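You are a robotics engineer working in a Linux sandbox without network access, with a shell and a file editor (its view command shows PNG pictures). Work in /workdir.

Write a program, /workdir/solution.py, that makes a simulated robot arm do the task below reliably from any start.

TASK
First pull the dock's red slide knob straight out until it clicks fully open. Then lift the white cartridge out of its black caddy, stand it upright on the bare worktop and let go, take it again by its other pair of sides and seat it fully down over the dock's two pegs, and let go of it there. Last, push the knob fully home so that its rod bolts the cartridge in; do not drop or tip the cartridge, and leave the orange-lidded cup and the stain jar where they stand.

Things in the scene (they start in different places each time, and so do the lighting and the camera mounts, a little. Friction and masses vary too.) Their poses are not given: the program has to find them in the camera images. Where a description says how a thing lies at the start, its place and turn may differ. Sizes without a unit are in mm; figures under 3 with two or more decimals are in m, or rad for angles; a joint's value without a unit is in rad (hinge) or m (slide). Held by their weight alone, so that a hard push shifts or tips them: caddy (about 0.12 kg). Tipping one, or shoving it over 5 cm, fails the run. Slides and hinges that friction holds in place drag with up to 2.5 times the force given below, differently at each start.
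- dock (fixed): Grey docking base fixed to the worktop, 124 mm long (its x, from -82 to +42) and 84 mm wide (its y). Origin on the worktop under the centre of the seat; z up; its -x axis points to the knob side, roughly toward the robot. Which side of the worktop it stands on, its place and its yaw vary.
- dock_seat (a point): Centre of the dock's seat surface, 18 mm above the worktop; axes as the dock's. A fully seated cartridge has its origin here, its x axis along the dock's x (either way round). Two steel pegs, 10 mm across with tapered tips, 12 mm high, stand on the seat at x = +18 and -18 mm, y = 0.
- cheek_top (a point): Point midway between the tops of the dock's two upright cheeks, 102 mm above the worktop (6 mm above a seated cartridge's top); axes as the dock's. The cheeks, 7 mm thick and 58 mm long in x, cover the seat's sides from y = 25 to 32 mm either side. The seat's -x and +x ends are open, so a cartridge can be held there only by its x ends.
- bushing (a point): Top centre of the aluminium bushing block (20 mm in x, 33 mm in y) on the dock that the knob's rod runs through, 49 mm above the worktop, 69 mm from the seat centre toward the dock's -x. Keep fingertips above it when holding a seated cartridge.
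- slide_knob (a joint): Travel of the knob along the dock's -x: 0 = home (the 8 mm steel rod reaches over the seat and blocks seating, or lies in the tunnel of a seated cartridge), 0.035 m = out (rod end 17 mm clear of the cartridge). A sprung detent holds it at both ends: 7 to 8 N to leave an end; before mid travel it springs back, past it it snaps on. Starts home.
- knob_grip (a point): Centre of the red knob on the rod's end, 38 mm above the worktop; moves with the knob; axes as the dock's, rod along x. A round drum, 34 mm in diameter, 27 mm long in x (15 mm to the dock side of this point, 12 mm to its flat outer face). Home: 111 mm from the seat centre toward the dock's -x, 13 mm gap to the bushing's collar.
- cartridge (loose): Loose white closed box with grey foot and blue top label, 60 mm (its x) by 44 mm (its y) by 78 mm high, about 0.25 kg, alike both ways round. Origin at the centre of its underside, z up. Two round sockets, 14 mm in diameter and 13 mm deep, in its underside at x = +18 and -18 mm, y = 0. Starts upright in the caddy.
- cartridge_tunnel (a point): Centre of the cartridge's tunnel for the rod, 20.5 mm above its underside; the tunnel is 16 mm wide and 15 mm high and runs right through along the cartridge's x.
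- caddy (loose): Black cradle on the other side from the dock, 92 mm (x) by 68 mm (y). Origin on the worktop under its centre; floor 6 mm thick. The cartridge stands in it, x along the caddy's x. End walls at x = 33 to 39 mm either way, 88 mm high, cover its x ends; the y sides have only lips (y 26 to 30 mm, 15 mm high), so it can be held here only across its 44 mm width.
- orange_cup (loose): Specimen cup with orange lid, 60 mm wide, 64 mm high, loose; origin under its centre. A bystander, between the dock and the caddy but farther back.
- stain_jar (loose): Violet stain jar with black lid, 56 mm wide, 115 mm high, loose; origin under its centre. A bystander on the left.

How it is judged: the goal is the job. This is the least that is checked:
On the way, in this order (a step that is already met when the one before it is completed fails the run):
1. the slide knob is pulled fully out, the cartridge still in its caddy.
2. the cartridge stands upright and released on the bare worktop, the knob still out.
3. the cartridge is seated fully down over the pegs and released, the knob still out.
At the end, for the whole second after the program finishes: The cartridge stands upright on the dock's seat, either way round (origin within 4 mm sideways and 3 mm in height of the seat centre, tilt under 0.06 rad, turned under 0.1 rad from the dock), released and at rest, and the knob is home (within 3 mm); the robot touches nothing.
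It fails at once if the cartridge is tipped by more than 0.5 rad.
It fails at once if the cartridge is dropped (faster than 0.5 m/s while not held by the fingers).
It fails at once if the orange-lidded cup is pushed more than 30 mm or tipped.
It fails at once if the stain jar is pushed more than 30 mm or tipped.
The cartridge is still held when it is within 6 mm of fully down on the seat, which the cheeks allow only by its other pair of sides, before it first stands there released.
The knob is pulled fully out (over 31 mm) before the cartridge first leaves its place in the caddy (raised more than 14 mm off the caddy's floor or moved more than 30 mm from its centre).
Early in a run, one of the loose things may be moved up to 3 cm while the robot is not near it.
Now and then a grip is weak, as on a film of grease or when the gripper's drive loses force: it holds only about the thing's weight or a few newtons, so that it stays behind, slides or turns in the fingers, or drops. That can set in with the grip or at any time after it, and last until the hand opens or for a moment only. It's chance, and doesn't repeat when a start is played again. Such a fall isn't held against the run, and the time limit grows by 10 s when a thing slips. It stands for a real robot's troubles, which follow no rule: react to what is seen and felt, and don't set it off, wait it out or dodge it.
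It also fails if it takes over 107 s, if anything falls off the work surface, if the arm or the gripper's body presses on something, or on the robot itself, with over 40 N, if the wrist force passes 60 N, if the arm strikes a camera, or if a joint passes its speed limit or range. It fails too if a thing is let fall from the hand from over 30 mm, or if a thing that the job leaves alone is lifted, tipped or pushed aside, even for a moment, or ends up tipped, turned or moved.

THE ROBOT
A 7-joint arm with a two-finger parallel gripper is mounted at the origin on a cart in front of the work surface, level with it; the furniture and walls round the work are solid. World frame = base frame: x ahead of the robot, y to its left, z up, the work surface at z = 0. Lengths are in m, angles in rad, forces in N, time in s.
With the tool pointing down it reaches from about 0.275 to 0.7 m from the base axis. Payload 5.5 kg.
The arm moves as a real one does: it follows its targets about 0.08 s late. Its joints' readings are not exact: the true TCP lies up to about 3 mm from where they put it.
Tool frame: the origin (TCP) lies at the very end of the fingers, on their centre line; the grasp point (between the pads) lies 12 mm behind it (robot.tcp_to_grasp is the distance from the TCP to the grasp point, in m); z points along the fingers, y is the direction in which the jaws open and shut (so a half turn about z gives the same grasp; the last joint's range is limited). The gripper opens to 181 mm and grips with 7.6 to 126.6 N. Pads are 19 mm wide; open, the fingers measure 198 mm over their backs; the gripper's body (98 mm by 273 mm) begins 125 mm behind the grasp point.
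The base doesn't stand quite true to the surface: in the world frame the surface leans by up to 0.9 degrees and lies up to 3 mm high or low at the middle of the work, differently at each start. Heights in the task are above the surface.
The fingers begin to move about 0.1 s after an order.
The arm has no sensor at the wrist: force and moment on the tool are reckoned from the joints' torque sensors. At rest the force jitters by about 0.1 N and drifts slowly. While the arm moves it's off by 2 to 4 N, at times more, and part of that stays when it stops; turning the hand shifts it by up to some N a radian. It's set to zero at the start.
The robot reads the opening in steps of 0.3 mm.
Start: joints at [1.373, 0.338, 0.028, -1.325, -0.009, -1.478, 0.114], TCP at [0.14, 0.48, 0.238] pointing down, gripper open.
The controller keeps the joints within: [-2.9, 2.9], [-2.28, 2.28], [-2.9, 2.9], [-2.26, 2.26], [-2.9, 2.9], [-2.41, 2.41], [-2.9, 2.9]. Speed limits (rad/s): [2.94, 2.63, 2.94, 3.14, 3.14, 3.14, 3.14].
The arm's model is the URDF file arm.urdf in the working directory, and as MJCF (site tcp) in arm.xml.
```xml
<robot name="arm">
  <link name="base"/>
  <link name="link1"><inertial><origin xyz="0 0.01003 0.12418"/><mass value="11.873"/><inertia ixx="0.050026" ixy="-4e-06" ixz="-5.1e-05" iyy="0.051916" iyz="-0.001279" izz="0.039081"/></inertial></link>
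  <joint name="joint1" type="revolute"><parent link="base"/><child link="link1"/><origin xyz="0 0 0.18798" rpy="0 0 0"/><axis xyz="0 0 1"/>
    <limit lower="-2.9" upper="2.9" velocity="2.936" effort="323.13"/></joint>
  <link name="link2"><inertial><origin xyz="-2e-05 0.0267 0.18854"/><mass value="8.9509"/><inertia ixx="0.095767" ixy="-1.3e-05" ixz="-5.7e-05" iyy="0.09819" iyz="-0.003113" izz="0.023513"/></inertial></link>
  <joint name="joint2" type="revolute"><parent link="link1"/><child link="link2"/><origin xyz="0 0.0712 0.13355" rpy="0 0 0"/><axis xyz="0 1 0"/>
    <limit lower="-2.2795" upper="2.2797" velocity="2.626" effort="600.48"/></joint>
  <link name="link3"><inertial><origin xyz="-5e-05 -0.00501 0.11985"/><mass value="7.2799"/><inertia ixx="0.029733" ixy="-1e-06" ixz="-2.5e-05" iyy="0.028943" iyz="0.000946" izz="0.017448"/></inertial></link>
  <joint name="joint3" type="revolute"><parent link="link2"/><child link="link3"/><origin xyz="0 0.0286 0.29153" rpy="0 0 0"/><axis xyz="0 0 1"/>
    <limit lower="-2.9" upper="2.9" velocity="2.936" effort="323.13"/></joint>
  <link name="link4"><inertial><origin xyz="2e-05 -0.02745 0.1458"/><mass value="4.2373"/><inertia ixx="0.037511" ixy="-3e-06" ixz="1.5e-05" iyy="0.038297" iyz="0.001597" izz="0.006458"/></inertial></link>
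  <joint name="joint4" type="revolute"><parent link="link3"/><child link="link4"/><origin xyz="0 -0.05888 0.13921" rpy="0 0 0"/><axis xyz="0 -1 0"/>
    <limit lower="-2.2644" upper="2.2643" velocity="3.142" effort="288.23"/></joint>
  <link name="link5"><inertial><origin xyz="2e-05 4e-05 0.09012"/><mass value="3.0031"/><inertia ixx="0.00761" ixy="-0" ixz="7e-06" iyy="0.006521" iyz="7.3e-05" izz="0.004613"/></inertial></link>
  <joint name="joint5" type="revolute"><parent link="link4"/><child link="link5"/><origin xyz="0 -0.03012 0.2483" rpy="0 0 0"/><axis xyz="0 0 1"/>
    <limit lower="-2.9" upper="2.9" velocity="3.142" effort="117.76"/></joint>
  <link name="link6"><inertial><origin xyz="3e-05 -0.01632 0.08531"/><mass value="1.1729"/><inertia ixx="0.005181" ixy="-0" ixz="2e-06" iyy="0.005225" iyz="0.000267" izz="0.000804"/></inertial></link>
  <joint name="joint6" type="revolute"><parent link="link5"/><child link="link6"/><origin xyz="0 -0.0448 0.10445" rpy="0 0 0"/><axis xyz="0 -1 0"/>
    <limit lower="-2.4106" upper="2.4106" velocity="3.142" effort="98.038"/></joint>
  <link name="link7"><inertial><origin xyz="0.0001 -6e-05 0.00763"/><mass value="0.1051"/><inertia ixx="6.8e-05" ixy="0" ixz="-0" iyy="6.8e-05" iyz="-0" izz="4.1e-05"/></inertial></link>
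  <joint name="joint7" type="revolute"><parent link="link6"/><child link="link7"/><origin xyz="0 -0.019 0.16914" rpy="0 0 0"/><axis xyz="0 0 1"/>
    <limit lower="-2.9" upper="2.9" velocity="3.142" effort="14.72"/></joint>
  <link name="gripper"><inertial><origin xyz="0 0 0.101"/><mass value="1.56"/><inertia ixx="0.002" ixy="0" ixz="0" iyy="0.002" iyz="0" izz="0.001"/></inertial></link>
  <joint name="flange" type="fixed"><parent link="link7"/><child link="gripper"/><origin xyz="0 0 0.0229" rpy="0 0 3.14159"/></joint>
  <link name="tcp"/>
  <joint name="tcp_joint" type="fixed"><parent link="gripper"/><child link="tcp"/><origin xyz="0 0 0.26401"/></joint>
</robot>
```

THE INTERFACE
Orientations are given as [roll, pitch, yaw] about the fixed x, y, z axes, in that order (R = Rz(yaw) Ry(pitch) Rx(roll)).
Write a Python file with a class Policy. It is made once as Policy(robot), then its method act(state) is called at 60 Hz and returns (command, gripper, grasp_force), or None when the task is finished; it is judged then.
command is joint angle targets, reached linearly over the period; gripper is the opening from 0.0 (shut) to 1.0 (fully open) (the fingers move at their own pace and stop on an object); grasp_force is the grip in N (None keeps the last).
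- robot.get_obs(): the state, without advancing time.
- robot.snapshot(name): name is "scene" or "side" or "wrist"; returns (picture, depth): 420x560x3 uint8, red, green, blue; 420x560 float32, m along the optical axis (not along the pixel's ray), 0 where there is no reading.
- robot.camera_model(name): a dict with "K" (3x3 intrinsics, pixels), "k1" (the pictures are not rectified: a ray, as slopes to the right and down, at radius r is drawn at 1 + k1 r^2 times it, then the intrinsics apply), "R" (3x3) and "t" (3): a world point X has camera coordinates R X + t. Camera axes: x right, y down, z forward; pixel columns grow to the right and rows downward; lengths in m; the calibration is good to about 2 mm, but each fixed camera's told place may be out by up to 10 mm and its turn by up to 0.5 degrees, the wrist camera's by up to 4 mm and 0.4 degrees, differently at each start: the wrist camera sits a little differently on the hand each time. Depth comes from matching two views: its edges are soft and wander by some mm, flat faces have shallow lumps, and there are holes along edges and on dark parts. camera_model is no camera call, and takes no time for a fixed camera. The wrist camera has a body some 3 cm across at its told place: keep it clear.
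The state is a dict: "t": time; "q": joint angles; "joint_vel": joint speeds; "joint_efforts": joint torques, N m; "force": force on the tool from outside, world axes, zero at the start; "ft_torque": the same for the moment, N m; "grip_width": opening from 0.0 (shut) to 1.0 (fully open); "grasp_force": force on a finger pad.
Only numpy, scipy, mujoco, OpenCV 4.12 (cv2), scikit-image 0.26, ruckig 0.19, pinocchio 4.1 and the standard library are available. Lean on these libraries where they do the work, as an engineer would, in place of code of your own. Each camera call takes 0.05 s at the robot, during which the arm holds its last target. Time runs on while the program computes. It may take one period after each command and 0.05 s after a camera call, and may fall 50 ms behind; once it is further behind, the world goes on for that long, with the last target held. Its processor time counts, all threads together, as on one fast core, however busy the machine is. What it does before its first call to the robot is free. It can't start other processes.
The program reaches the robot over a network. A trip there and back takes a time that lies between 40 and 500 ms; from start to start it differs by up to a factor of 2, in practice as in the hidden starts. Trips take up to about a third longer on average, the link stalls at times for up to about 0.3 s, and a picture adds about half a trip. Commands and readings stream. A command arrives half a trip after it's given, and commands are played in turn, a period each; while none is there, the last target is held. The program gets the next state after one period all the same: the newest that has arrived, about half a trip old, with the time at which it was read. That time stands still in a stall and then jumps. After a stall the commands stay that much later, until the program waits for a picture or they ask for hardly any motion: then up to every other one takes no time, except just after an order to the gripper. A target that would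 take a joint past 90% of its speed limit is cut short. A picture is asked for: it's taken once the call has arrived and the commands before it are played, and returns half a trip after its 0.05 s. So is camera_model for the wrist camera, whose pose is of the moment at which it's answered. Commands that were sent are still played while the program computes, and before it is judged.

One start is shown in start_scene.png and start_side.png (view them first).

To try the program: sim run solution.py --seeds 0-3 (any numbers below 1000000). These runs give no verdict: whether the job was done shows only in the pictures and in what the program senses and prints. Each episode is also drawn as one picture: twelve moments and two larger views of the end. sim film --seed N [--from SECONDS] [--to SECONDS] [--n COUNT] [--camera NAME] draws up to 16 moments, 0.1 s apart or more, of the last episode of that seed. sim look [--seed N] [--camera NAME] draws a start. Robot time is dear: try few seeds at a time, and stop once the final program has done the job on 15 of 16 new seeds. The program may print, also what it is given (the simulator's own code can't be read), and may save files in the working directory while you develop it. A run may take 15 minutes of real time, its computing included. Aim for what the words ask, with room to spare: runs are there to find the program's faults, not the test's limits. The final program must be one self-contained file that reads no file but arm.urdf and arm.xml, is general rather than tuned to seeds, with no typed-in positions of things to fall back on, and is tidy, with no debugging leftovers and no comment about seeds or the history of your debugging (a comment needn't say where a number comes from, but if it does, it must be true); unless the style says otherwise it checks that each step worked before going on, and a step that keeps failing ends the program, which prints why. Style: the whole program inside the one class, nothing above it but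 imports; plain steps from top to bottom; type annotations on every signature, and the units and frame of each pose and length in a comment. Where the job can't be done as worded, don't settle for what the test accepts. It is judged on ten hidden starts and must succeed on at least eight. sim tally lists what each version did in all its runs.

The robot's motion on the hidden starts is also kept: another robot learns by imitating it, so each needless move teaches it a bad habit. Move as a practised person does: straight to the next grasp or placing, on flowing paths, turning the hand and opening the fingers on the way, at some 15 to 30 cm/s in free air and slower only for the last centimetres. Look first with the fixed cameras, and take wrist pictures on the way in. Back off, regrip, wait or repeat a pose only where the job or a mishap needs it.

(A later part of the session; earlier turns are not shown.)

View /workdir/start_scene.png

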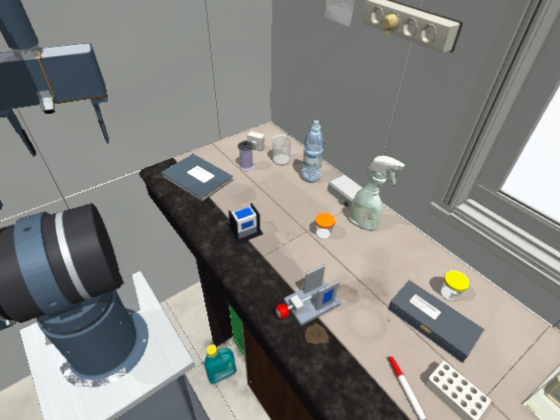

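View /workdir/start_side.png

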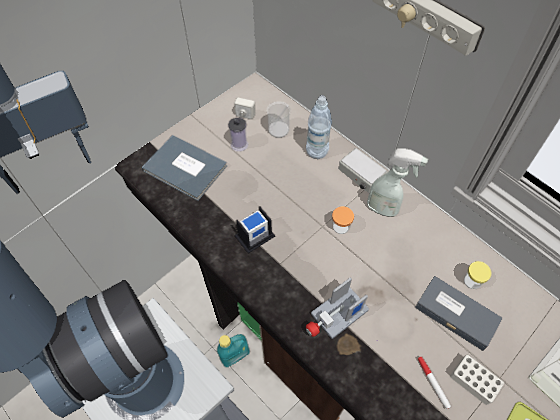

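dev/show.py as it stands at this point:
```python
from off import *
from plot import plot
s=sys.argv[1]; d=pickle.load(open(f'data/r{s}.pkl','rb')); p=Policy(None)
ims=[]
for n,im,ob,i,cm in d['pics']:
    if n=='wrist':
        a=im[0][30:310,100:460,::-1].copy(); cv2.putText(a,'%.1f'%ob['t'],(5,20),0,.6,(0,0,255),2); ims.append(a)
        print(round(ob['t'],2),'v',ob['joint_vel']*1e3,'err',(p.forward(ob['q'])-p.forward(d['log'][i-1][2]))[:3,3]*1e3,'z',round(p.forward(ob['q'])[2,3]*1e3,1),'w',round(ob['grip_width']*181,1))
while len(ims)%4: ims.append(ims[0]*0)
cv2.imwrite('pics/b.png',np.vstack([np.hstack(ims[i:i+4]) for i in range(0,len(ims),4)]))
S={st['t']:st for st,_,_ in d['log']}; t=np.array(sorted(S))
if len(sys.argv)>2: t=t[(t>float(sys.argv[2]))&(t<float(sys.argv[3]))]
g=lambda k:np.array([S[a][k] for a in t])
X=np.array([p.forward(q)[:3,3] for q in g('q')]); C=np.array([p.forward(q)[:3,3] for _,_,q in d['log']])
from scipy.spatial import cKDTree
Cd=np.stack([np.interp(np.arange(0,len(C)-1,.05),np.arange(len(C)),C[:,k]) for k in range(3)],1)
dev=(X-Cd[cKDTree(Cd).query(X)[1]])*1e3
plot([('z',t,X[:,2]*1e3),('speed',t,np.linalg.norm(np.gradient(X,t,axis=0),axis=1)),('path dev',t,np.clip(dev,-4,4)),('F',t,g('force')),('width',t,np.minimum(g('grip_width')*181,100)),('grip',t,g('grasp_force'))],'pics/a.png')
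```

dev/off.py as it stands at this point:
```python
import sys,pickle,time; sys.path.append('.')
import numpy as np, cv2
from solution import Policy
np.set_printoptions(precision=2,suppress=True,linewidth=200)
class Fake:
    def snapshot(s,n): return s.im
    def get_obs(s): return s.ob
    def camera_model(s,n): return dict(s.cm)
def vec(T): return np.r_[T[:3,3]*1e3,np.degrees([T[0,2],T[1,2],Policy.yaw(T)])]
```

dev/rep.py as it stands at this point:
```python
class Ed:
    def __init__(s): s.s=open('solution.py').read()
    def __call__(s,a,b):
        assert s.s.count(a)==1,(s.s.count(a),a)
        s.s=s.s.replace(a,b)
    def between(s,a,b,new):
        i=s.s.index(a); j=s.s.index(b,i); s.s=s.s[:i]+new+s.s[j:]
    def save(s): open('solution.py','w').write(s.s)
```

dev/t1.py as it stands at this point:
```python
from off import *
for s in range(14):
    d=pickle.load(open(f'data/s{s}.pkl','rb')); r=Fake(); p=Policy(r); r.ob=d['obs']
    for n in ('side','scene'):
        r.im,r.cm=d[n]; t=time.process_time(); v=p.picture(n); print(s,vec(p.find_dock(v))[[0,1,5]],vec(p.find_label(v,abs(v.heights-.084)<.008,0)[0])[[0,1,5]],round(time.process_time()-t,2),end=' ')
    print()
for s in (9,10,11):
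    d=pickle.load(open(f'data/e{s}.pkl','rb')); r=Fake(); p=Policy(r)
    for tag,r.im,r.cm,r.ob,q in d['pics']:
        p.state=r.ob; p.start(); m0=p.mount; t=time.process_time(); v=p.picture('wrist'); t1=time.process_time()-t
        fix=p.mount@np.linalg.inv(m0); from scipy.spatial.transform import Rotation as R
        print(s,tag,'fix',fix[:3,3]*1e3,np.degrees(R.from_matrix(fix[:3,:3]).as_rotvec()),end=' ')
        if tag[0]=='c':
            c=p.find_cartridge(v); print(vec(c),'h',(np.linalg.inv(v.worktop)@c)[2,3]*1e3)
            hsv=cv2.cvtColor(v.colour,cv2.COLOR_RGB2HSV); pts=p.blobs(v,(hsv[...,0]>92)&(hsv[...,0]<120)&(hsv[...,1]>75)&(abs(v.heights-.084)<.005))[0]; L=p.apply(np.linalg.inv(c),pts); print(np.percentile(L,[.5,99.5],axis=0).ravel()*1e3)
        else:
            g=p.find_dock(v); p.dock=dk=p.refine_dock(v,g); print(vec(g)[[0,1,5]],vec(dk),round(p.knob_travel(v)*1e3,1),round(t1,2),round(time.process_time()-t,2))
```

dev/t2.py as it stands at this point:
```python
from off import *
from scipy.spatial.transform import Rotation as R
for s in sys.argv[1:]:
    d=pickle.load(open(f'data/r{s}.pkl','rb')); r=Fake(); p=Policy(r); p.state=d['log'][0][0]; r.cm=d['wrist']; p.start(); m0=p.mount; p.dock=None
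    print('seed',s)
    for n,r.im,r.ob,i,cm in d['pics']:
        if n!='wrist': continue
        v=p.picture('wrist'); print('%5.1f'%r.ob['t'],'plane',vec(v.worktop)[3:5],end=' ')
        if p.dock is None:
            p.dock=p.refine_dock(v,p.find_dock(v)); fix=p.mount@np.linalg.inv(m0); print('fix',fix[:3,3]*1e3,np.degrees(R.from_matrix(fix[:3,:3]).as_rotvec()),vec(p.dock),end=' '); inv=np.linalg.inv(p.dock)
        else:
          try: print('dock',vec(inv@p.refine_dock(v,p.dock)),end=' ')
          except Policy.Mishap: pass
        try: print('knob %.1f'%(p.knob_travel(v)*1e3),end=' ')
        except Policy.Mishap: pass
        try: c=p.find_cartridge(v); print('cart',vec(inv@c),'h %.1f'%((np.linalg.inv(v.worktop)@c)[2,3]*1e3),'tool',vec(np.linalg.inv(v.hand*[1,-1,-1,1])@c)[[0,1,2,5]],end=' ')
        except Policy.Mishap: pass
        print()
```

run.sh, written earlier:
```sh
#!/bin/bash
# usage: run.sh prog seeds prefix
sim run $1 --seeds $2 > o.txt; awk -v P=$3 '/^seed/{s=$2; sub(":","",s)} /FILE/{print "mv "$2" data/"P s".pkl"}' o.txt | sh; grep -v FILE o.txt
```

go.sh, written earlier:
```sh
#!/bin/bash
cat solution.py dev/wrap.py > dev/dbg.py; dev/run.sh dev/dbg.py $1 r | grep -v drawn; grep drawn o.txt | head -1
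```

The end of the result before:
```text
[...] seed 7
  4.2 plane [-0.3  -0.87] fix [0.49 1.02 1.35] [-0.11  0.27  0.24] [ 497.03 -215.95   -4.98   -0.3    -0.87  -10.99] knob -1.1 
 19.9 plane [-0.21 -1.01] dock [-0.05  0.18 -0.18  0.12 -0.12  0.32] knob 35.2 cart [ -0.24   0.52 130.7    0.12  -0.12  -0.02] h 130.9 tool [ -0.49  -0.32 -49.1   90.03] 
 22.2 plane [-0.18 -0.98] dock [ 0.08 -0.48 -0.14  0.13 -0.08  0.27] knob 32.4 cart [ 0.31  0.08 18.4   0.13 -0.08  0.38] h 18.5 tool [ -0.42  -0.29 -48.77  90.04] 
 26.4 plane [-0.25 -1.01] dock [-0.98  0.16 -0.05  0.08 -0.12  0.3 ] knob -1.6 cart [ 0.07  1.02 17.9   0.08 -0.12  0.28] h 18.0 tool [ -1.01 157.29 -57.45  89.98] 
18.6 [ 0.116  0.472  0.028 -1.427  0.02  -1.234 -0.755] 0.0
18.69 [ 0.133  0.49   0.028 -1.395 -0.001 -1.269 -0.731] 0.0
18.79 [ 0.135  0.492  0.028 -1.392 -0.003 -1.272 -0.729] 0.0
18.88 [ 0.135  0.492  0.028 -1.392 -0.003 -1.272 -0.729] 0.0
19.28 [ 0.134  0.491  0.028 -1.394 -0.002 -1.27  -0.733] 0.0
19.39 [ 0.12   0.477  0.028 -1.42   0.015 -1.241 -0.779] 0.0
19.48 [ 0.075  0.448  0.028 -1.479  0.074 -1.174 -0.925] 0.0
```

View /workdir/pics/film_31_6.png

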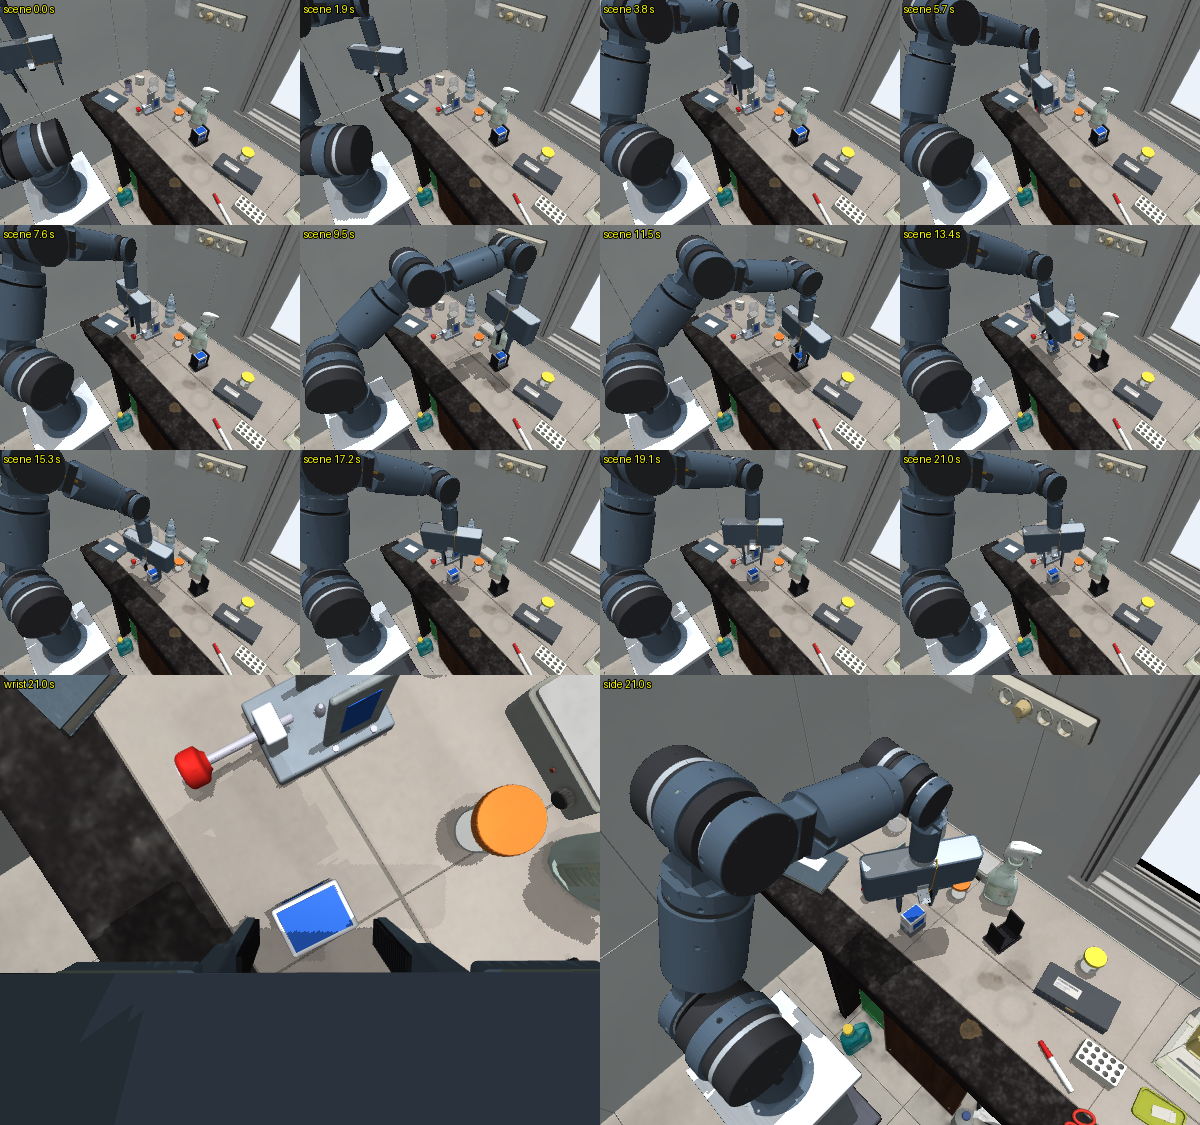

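```bash
cd /workdir; python dev/show.py 4 9 26 >/dev/null
```

View /workdir/pics/a.png

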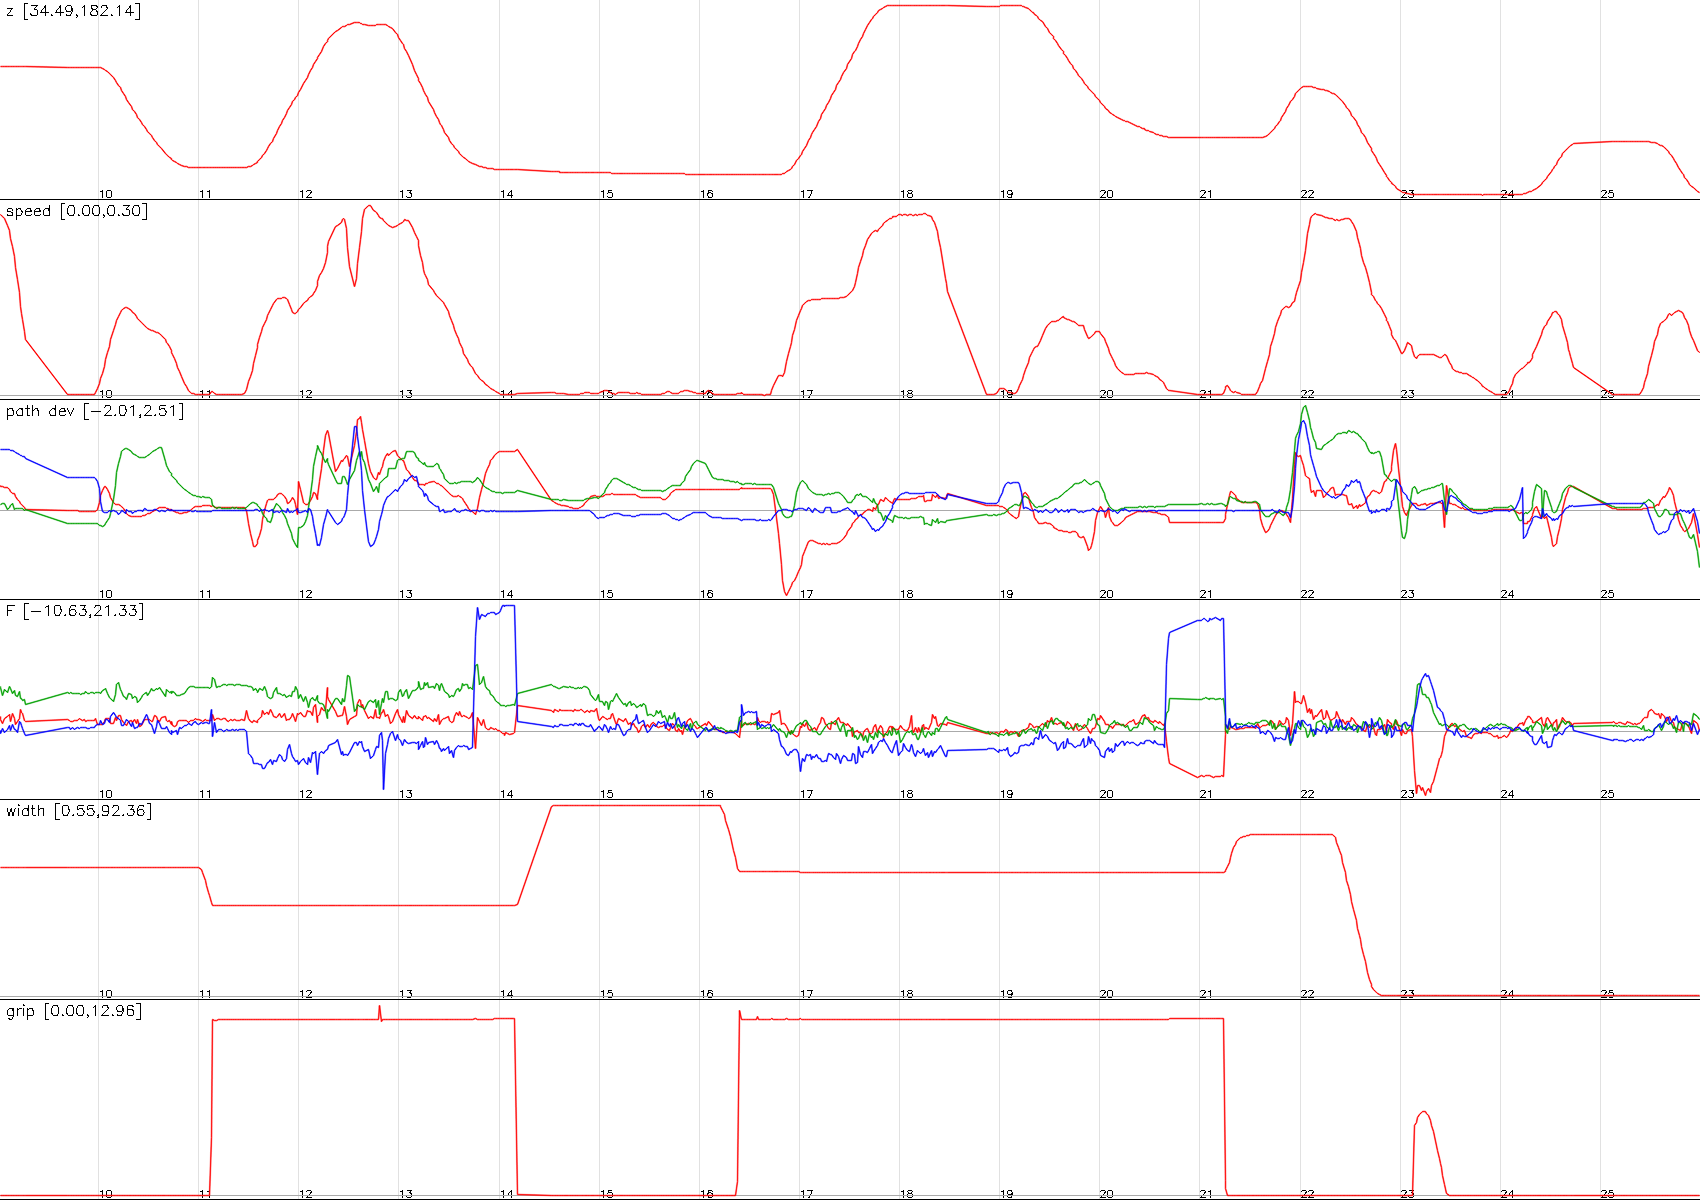

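```bash
cd /workdir; cat > dev/tilt.py <<'E'
from off import *
A=[]
for s in sys.argv[1:]:
    d=pickle.load(open(f'data/r{s}.pkl','rb')); r=Fake(); p=Policy(r); p.state=d['log'][0][0]; r.cm=d['wrist']; p.start(); print(s,end=' ')
    for k in (1,3,4,5,6):
        _,r.im,r.ob,_,_=d['pics'][k]; v=p.picture('wrist')
        if k==1: p.dock=p.refine_dock(v,p.find_dock(v)); continue
        T=p.find_cartridge(v); L=p.apply(np.linalg.inv(T),v.points[v.depth>0])
        q=L[(abs(L[:,0])<.024)&(abs(L[:,1])<.016)&(abs(L[:,2]-.0787)<.004)]; c=np.linalg.lstsq(np.c_[q[:,:2],np.ones(len(q))],q[:,2],rcond=None)[0]
        print('| top',(c[:2]*1e3).round(),end=' ')
        if k>=5:
            q=L[(abs(L[:,0])<.024)&(abs(abs(L[:,1])-.022)<.003)&(L[:,2]<.072)&(L[:,2]>.01)]
            if len(q)>50: c=np.polyfit(q[:,2]-.039,q[:,1],1); print('side',len(q),(c*1e3).round(1),end=' ')
    print()
E
python dev/tilt.py 0 1 2 3 4 5 7 9 10
```

```text
0 | top [ 4. -1.] | top [-2.  0.] | top [-2. -2.] side 1318 [-84.5  21.3] | top [-4. -2.] 
1 | top [0. 2.] | top [-3.  1.] | top [ 5. -1.] side 1304 [  2.9 -22.1] | top [0. 2.] side 120 [-307.4  -12.1] 
2 | top [1. 1.] | top [ 0. -1.] | top [1. 2.] side 128 [-644.1   19.5] | top [-1.  1.] side 360 [-765.4   16.3] 
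3 | top [ 1. -3.] | top [-1. -0.] | top [3. 3.] side 1313 [  1.9 -21.9] | top [-0.  4.] side 215 [-37.8 -20.8] 
4 | top [-0. -4.] | top [-5.  2.] | top [-5. -3.] side 1012 [ 1.4 21.8] | top [-3. -4.] side 84 [-11.3  22.1] 
5 | top [ 1. -1.] | top [-4. -5.] | top [ 4. 11.] side 1170 [ -4.  -21.7] | top [-0. 12.] side 284 [-23.2 -21.1] 
7 | top [-1. -2.] | top [-4.  0.] | top [7. 3.] side 1229 [ -2.7 -21.9] | top [1. 6.] side 332 [ -3.3 -21.7] 
9 | top [-1. -1.] | top [-5. -2.] | top [5. 1.] side 127 [635.3 -23.2] | top [4. 1.] side 136 [ 36.5 -22.5] 
10 | top [-0. -3.] | top [-5. -1.] | top [ 5. -7.] side 1229 [ 5.1 21.8] | top [ 2. -1.]
```

```bash
cd /workdir; cat > dev/ed5.py <<'E'
from rep import Ed
r=Ed()
r("np.cos(0.07):  # the depth's lumps hide smaller tilts","np.cos(0.015):  # smaller tilts are the depth's lumps")
r("    TURN_SPEED = 1.6  # [rad/s]","    TURN_SPEEDS = np.array([0.5, 0.5, 1.7])  # roll and pitch swing the whole wrist, yaw does not [rad/s]")
r("np.linalg.norm(steps[:, 3:], axis=1) / self.TURN_SPEED)","np.linalg.norm(steps[:, 3:] / self.TURN_SPEEDS, axis=1))")
r('''mm out")
        self.check_seated(view)
''','''mm out")
''')
r('''        view = yield from self.look()
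        travel = self.knob_travel(view)
''','''        travel = self.knob_travel((yield from self.look()))
''')
r("draws back and sees that all is in place.","draws back and sees that it stays there.")
r('''            centre, sides, angle = cv2.minAreaRect''','''            if abs(self.normal(points)[2]) < np.cos(0.6):  # a label on a wall
                continue
            centre, sides, angle = cv2.minAreaRect''')
r("normal = np.linalg.eigh(np.cov(inner.T))[1][:, 0]  # [world]\n        if abs(normal @ label[:3, 2]) <","normal = self.normal(inner)  # [world]\n        if normal @ label[:3, 2] <")
r("normal * np.sign(normal[2]), self","normal, self")
r("abs(self.normal(points)[2])","self.normal(points)[2]")
r('''    @staticmethod
    def apply(''','''    @staticmethod
    def normal(points: np.ndarray) -> np.ndarray:
        """The upward unit normal [world] of the plane through points [m, world]."""
        normal = np.linalg.eigh(np.cov(points.T))[1][:, 0]
        return normal if normal[2] > 0 else -normal

    @staticmethod
    def apply(''')
r("cut=0.02)","cut=0.028)")
r("self.whereabouts = self.forward(self.state[\"q\"])","self.whereabouts = self.forward(self.state[\"q\"]) @ self.offset(x=-0.025)  # the camera looks toward +x")
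r("self.climb(self.reach(spot, 0.0, self.TRAVEL_Z), 0.075)","self.climb(self.reach(spot, -0.01, self.TRAVEL_Z), 0.075)")
r("opening_from=0.8","opening_from=0.6")
r("PLAY = 0.018","PLAY = 0.016")
r("TRIES = 4","TRIES = 5")
r("        yield from ()\n","        yield from self.wait(self.PERIOD)\n")
r('''        room = ndimage.distance_transform_edt(ndimage.binary_closing(flat) & ~raised) * cell  # [m]
''','''        tall = np.histogram2d(*seen[seen[:, 2] > 0.17, :2].T, bins)[0] > 1  # in the way of the gripper's body
        room = np.minimum(ndimage.distance_transform_edt(ndimage.binary_closing(flat) & ~raised) * cell,
                          ndimage.distance_transform_edt(~tall) * cell - 0.08)  # [m]
''')
r("self.dock = self.refine_dock(view, self.dock)\n        self.in_hand","self.dock = self.resight_dock(view)\n        self.in_hand")
r("np.linalg.inv(self.refine_dock(view, self.dock))","np.linalg.inv(self.resight_dock(view))")
r('''    def knob_travel(''','''    def resight_dock(self, view: SimpleNamespace) -> np.ndarray:
        """The dock's pose [world] as this picture shows it, or as last measured if it shows too little of it."""
        try:
            dock = self.refine_dock(view, self.dock)
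        except self.Mishap:
            return self.dock
        return dock if np.linalg.norm(dock[:2, 3] - self.dock[:2, 3]) < 0.005 else self.dock

    def knob_travel(''')
r.save()
E
python dev/ed5.py; OMP_NUM_THREADS=1 python dev/t1.py | head -14 | wc -l
cat > dev/fault.py <<'E'


Base2 = Policy
class Policy(Base2):
    done=set(); until=0; n=0; phase=''
    def act(s,st):
        c=super().act(st); s.n+=1
        if c is None: return c
        if s.opening==0 and getattr(s,'dock',None) is not None and s.n>s.until:
            w=s.width(); h=s.height(s.hand); x=(np.linalg.inv(s.dock)@s.hand)[:2,3]; k=None
            if abs(w-.034)<.002 and x[0]<-.114 and s.grip>15 and 'a' not in s.done: k='a'
            elif abs(w-.044)<.002 and h>.07 and 'b' not in s.done: k='b'
            elif abs(w-.06)<.002 and h>.075 and 'c' not in s.done: k='c'
            elif abs(w-.06)<.002 and h<.10 and np.hypot(*x)<.02 and 'd' not in s.done: k='d'
            if k: s.done.add(k); s.until=s.n+(30 if k=='a' else 16); s.w=w+.003; print('FAULT',k,round(st['t'],1))
        if s.n<=s.until and s.opening==0: return c[0],s.w/.181,c[2]
        return c
E
cat solution.py dev/wrap.py dev/fault.py > dev/flt.py; dev/run.sh dev/flt.py 30-31 r; dev/go.sh 6
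```

```text
14
seed 30: ran (36.38 s, 0.44 s of it while the program computed)
  peaks (forces smoothed over 0.04 s; joint_speed as a share of its limit): {'wrist_N': 19.02, 'joint_speed': 0.56}
  printed:
    FAULT a 5.0
    pull_knob, try 1: the knob is only -1 mm out
    FAULT b 13.7
    stand_cartridge, try 1: the cartridge slipped out of the fingers
    FAULT c 22.7
    seat_cartridge, try 1: the cartridge slipped out of the fingers
    FAULT d 29.5
    Done: the cartridge is seated and the knob is home.
seed 31: ran (38.76 s, 0.4 s of it while the program computed)
  peaks (forces smoothed over 0.04 s; joint_speed as a share of its limit): {'wrist_N': 19.94, 'joint_speed': 0.47}
  printed:
    FAULT a 5.9
    pull_knob, try 1: the knob is only -2 mm out
    FAULT b 15.1
    stand_cartridge, try 1: the cartridge slipped out of the fingers
    lean 0.4
    FAULT c 24.4
    seat_cartridge, try 1: the cartridge slipped out of the fingers
    lean 0.4
    seat_cartridge, try 2: the cartridge is 10 mm beside and 81 mm above its seat
    seat_cartridge, try 3: no upright cartridge is in view
    seat_cartridge, try 4: no upright cartridge is in view
    seat_cartridge, try 5: no upright cartridge is in view
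    Stopped: seat_cartridge failed 5 times.
seed 30 drawn, picture: /workdir/pics/film_33_30.png
seed 31 drawn, picture: /workdir/pics/film_33_31.png
2 run
seed 6: ran (27.76 s, 0.32 s of it while the program computed)
  peaks (forces smoothed over 0.04 s; joint_speed as a share of its limit): {'wrist_N': 18.23, 'joint_speed': 0.74}
  printed:
    lean -0.1
    lean -0.5
    Done: the cartridge is seated and the knob is home.
1 run
seed 6 drawn, picture: /workdir/pics/film_34_6.png
```

```bash
cd /workdir; OMP_NUM_THREADS=1 python dev/t2.py 6 30 31 | cut -c1-200; python dev/show.py 31 20 38 >/dev/null
```

View /workdir/pics/a.png

View /workdir/pics/b.png

```text
seed 6
  3.3 plane [ 0.92 -0.35] fix [ 0.38 -0.98  3.3 ] [-0.22  0.12  0.09] [658.34 190.96  -2.03   0.92  -0.35  -4.89] knob -0.5 
  6.7 plane [ 0.9  -0.31] dock [-0.07 -0.92  0.05 -0.02  0.04 -0.22] knob 33.4 
  9.4 plane [ 0.74 -0.46] cart [  61.99 -360.76    7.68   -0.16   -0.12   -3.86] h 6.2 tool [  12.4    -1.56 -128.53    0.14] 
 14.4 plane [ 0.89 -0.35] dock [-0.46 -1.44  0.79 -0.03 -0.   -0.1 ] knob 20.7 cart [-120.53 -177.56    1.07    1.27   -0.      0.  ] h 0.3 tool [ -8.21  -0.76 -49.85  -0.03] 
 19.1 plane [ 0.61 -0.37] knob 31.4 cart [  0.62   0.9  130.52  -1.33   0.12   0.15] h 129.3 tool [-28.79  -1.38 -43.82 -89.26] 
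 21.5 plane [ 0.61 -0.36] knob 34.2 cart [ 0.25  0.24 19.22 -0.31 -0.03 -0.07] h 18.1 tool [-28.54  -1.68 -43.32 -89.21] 
 26.3 plane [ 0.86 -0.27] dock [-0.07 -0.72  0.13 -0.06  0.07 -0.1 ] knob -0.8 cart [ -9.45  -7.69  18.08  -0.06   0.07 -89.89] h 18.0 tool [  -7.95 -148.31  -57.2  -179.9 ] 
seed 30
  2.9 plane [-0.33  0.28] fix [ 1.46  0.39 -1.84] [-0.39 -0.25  0.02] [575.04 188.97  -4.56  -0.33   0.28   3.83] knob -1.2 
  6.3 plane [-0.24  0.38] dock [-0.92 -1.05 -1.13  0.09  0.1  -0.01] knob -1.3 
  9.3 plane [-0.36  0.33] dock [ 0.03 -0.76  0.55 -0.03  0.05 -0.07] knob 33.8 
 11.9 plane [-0.48  0.15] cart [  15.08 -352.6     7.19   -0.16   -0.11  -20.6 ] h 6.3 tool [   8.45   -1.08 -128.12   -1.29] 
 15.5 plane [-0.58  0.17] cart [  15.16 -353.44    8.36   -0.26   -0.09  -21.09] h 6.3 tool [  35.34   -0.23 -127.44   -0.32] 
 20.5 plane [-0.44  0.25] dock [-0.13 -0.64  0.91 -0.11 -0.02 -0.1 ] knob 33.7 cart [-152.18 -142.01    1.07    0.92   -1.58    0.31] h 0.5 tool [ -2.59   1.85 -50.58   0.25] 
 24.7 plane [-0.46  0.16] dock [-0.39  0.16  1.12 -0.14 -0.11 -0.1 ] knob 34.4 cart [-149.14 -144.1     0.59   -0.14   -0.11    0.57] h 0.1 tool [  34.4    -2.31 -135.7   -89.64] 
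 28.5 plane [-0.38  0.2 ] dock [ 0.5   0.08  0.05 -0.06 -0.08  0.14] knob 35.5 cart [ -0.57  -0.99 131.36  -0.06  -0.08  -0.27] h 131.3 tool [ -0.71  -0.04 -50.04 -90.25] 
 30.8 plane [-0.4   0.23] dock [ 0.64 -0.65  0.22 -0.07 -0.05  0.05] knob 35.6 cart [-1.21 -2.89 18.83  1.11  1.24 -0.21] h 18.6 tool [ -4.01   1.62 -49.71 -90.69] 
 34.9 plane [-0.41  0.29] dock [-0.3  -0.39  0.23 -0.08  0.02  0.01] knob -1.1 cart [-32.72  -0.94  18.27  -0.08   0.02   0.25] h 18.1 tool [  -1.24 -124.22  -57.2   -89.91] 
seed 31
  3.8 plane [-0.67 -0.55] fix [-2.15 -3.36  1.37] [ 0.16  0.05 -0.22] [ 644.41 -116.79   -0.96   -0.67   -0.55   -1.16] knob -1.6 
  7.1 plane [-0.53 -0.54] dock [-0.81  0.36 -1.53  0.14  0.02  0.06] knob -1.6 
 10.3 plane [-0.57 -0.53] dock [-0.95 -0.52 -0.39  0.1   0.03 -0.02] knob 33.1 
 13.1 plane [-0.55 -0.47] cart [  8.19 392.06   4.07   0.12   0.09 -13.09] h 5.8 tool [  11.27   -2.53 -131.3    -0.4 ] 
 17.0 plane [-0.54 -0.46] cart [  7.87 389.96   3.83   0.13   0.1  -13.68] h 5.9 tool [  34.4    -2.43 -129.47   -0.64] 
 21.9 plane [-0.57 -0.41] cart [-226.41  264.66   -0.96    1.71    1.18    0.13] h 0.3 tool [ -1.87  -2.03 -49.66   0.16] 
 26.9 plane [-0.58 -0.48] cart [-226.29  266.46   -1.55    0.09    0.08   -0.94] h -0.2 tool [  34.56    0.29 -133.48   89.23] 
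 31.7 plane [-0.88 -0.66] dock [ 2.07 -0.65  0.97 -0.21 -0.11  0.14] knob 34.8 cart [  0.45  -8.52 129.26  -0.33   2.17   0.34] h 128.3 tool [ 32.43   0.4  -40.37  90.34] 
 32.8 plane [-0.93 -0.65] dock [ 2.3  -1.01  0.53 -0.26 -0.11  0.06] knob 36.7 cart [  1.13   9.58  99.81   0.26 -10.76   0.11] h 99.3 tool [ 14.94  -0.24 -26.5   90.16] 
 33.8 plane [-0.89 -0.67] dock [ 2.06 -0.42  1.05 -0.22 -0.12  0.23] knob 36.0 cart [  0.84   2.39 146.05   0.56 -10.14  -0.34] h 145.0 tool [ 21.25  -0.44 -24.56  89.65] 
 35.3 plane [-0.83 -0.64] dock [ 2.02 -0.44  0.45 -0.16 -0.09  0.26] knob 35.4 
 36.5 plane [-0.82 -0.64] dock [ 2.01  0.01  0.6  -0.15 -0.09  0.13] knob 35.0 
 37.3 plane [-0.78 -0.65] dock [ 1.59  0.12  0.59 -0.11 -0.1   0.15] knob 36.4
```

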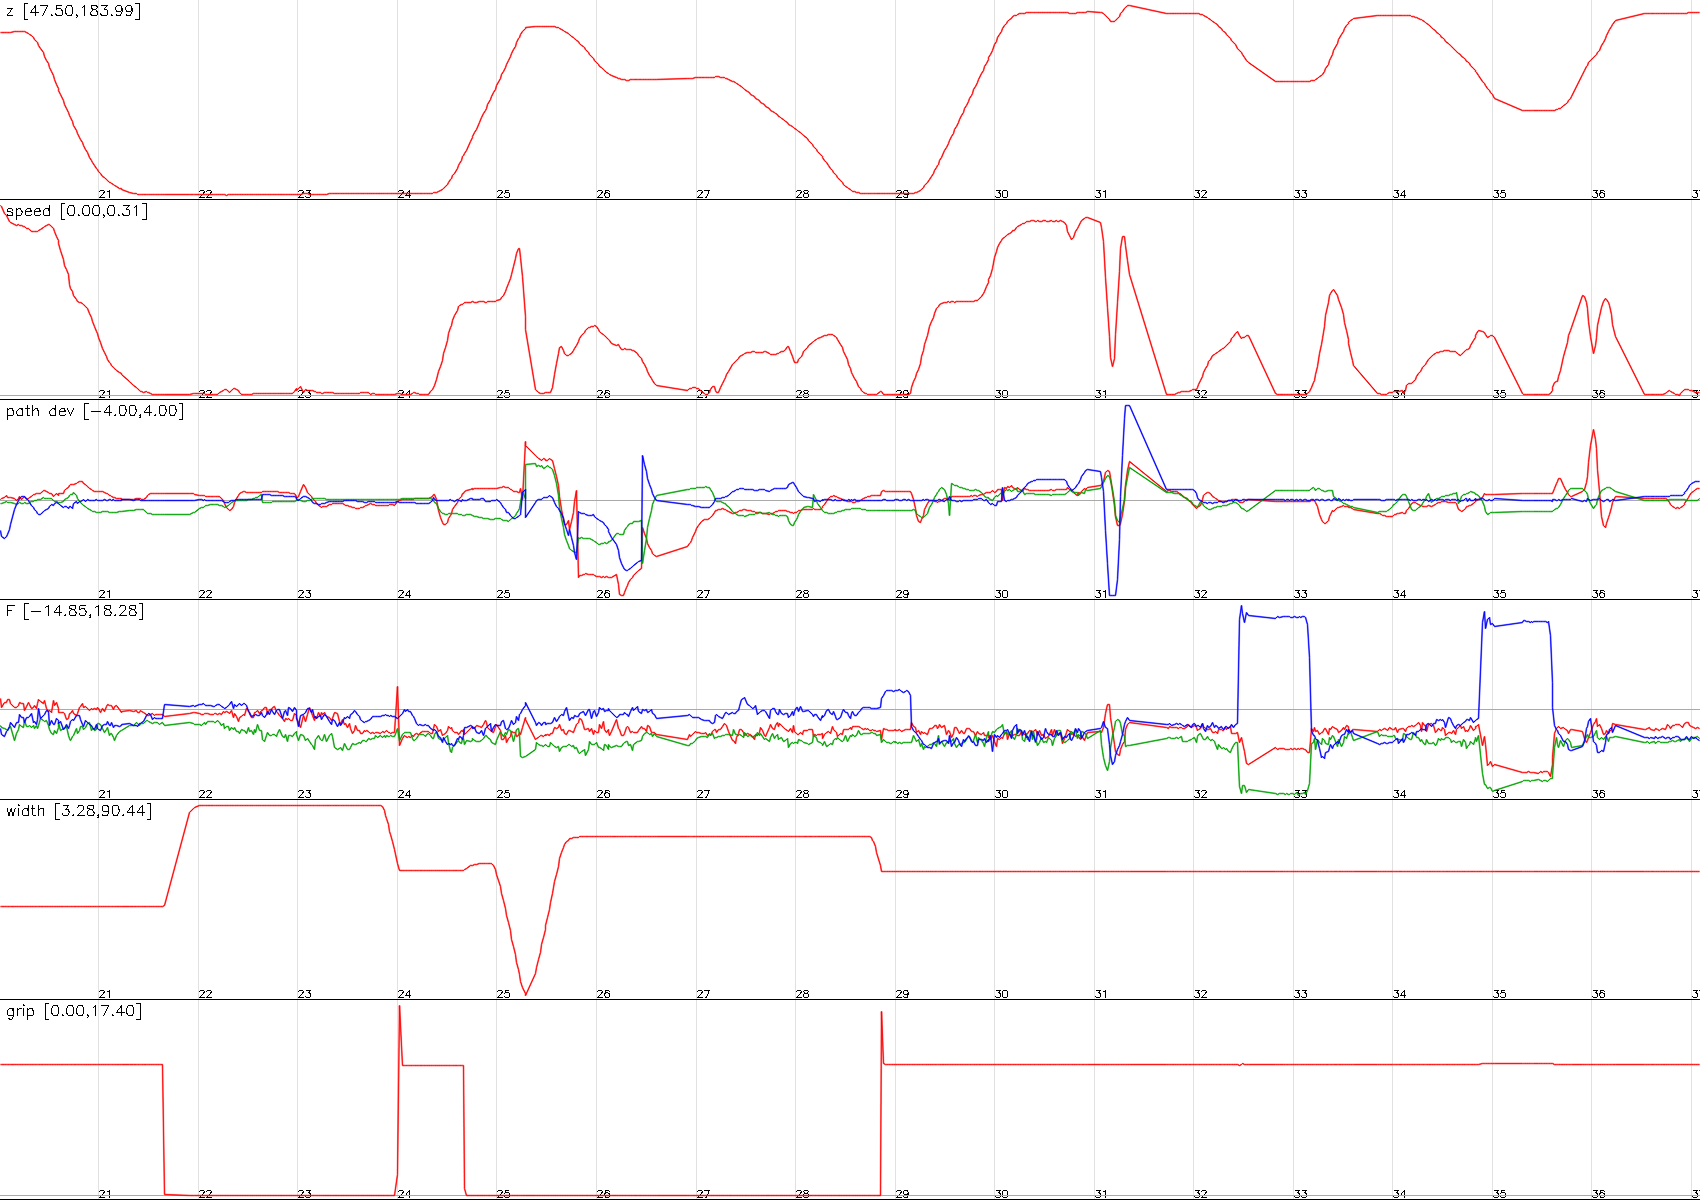

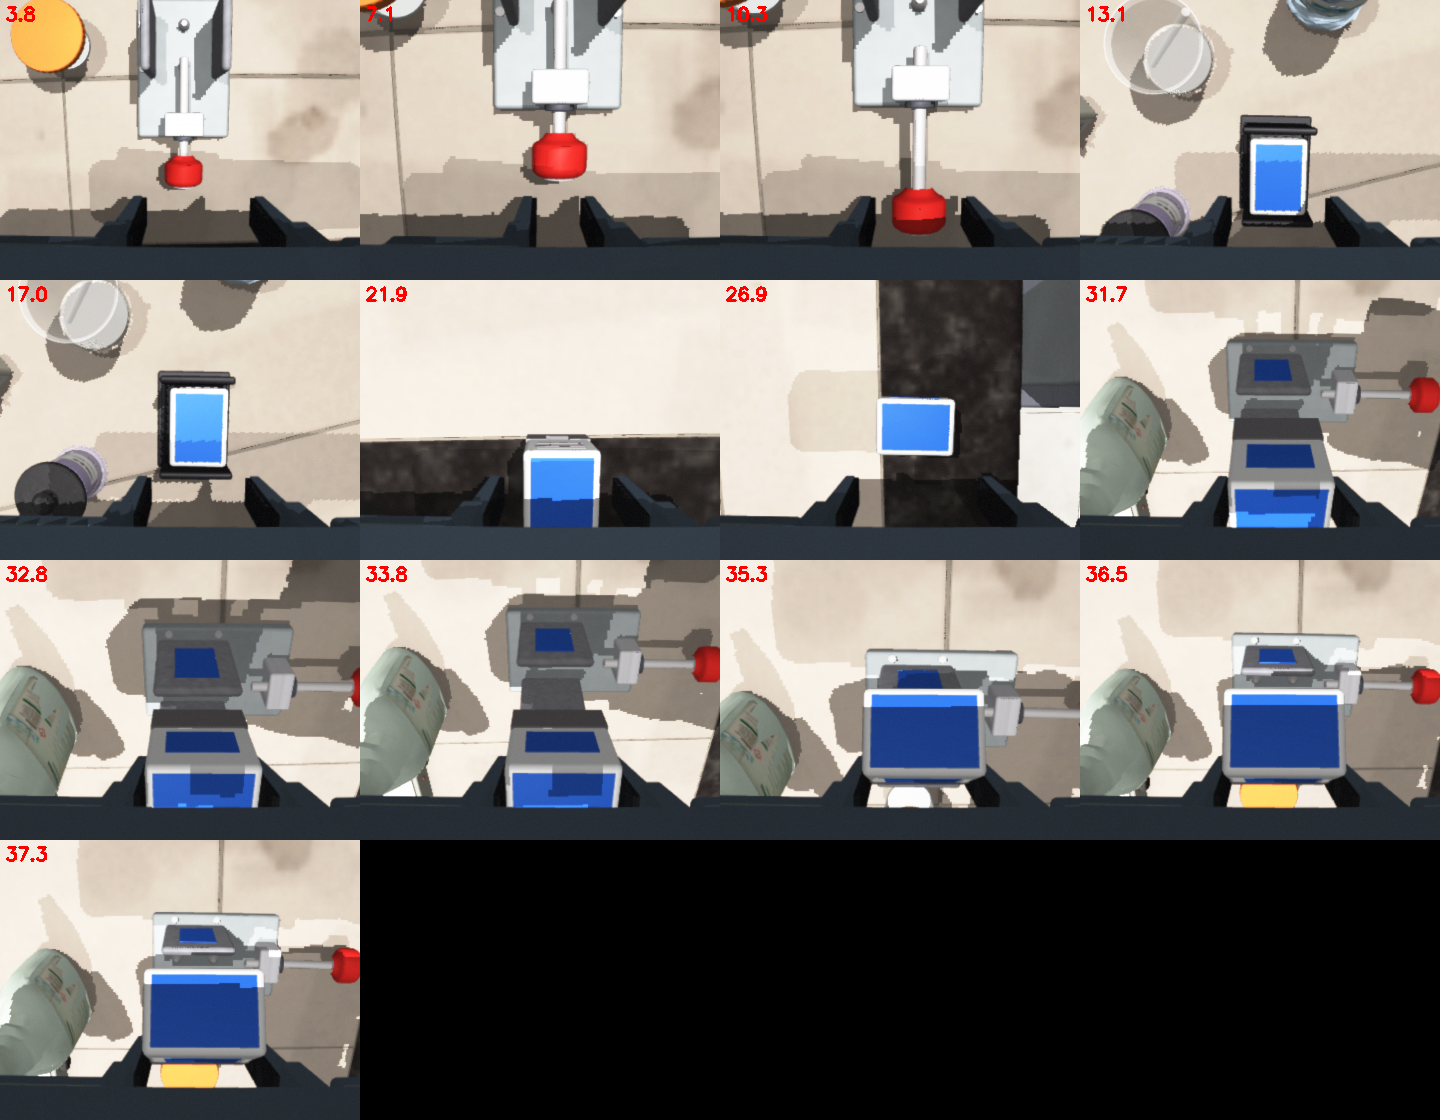

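```bash
cd /workdir; cat > dev/lb.py <<'E'
from off import *
row=[]
for s,k in ((31,8),(31,10),(31,6),(6,5)):
    d=pickle.load(open(f'data/r{s}.pkl','rb')); r=Fake(); p=Policy(r); p.state=d['log'][0][0]; r.cm=d['wrist']; p.start()
    _,r.im,r.ob,_,_=d['pics'][1]; v=p.picture('wrist'); p.dock=p.refine_dock(v,p.find_dock(v))
    _,r.im,r.ob,_,_=d['pics'][k]; v=p.picture('wrist'); L,pts=p.find_label(v,v.heights>.066,.028); T=p.find_cartridge(v); inv=np.linalg.inv(p.dock)
    print(vec(inv@L),vec(inv@T),np.percentile(p.apply(inv,pts),[0,1,5,50,95,99,100],axis=0).T*1e3)
    x0,y0,Z=215,160,3
    im=cv2.resize(v.colour[y0:y0+140,x0:x0+150,::-1],None,fx=Z,fy=Z,interpolation=cv2.INTER_CUBIC)
    for TT,c in ((L,(0,255,0)),(T@p.offset(z=p.LABEL_Z),(0,0,255))):
        for q in p.project(v,p.apply(TT,np.vstack(p.outline(-.0256,.0256,.0176,0)))): cv2.circle(im,(int((q[0]-x0+.5)*Z),int((q[1]-y0+.5)*Z)),1,c,-1)
    dep=v.depth[y0:y0+140,x0:x0+150]; dd=cv2.applyColorMap(np.clip((dep-.18)/.08*255,0,255).astype(np.uint8),cv2.COLORMAP_TURBO); dd[dep==0]=0
    row.append(np.vstack([im,cv2.resize(dd,None,fx=Z,fy=Z,interpolation=0)]))
cv2.imwrite('pics/b.png',np.hstack(row))
E
python dev/lb.py
```

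View /workdir/pics/b.png

```text
[  -0.08   -8.62  207.69   -0.21   -0.11 -179.84] [  0.45  -8.52 129.26  -0.33   2.17   0.34] [[-26.11 -25.36 -23.16   0.54  23.26  25.31  25.87]
 [-27.52 -16.67 -15.6   -4.07   8.16   9.38  10.66]
 [205.71 206.31 206.69 207.63 208.75 219.72 248.38]]
[  1.46 -10.21 222.67  -0.22  -0.12 178.46] [  0.84   2.39 146.05   0.56 -10.14  -0.34] [[-24.6  -23.83 -21.54   1.92  24.72  26.81  27.34]
 [-28.19 -23.39 -22.63 -14.42  -5.65  -4.67  -3.89]
 [219.61 220.23 220.79 222.72 224.9  238.99 248.11]]
[-223.93  266.29   77.28    0.09    0.15 -179.85] [-226.41  264.66   -0.96    1.71    1.18    0.13] [[-238.23 -237.57 -236.21 -218.09 -200.27 -198.74 -198.3 ]
 [ 248.37  248.85  250.31  266.33  282.4   283.57  284.14]
 [  75.06   75.73   76.14   77.23   78.4    81.51  124.9 ]]
[ -1.21   1.24 209.17  -0.31  -0.04 179.59] [  0.62   0.9  130.52  -1.33   0.12   0.15] [[-27.3  -26.61 -24.53  -1.3   22.13  24.24  24.91]
 [-16.94 -16.43 -15.15   0.5   17.16  18.76  19.52]
 [206.5  207.42 207.95 209.17 210.38 210.86 211.81]]
```

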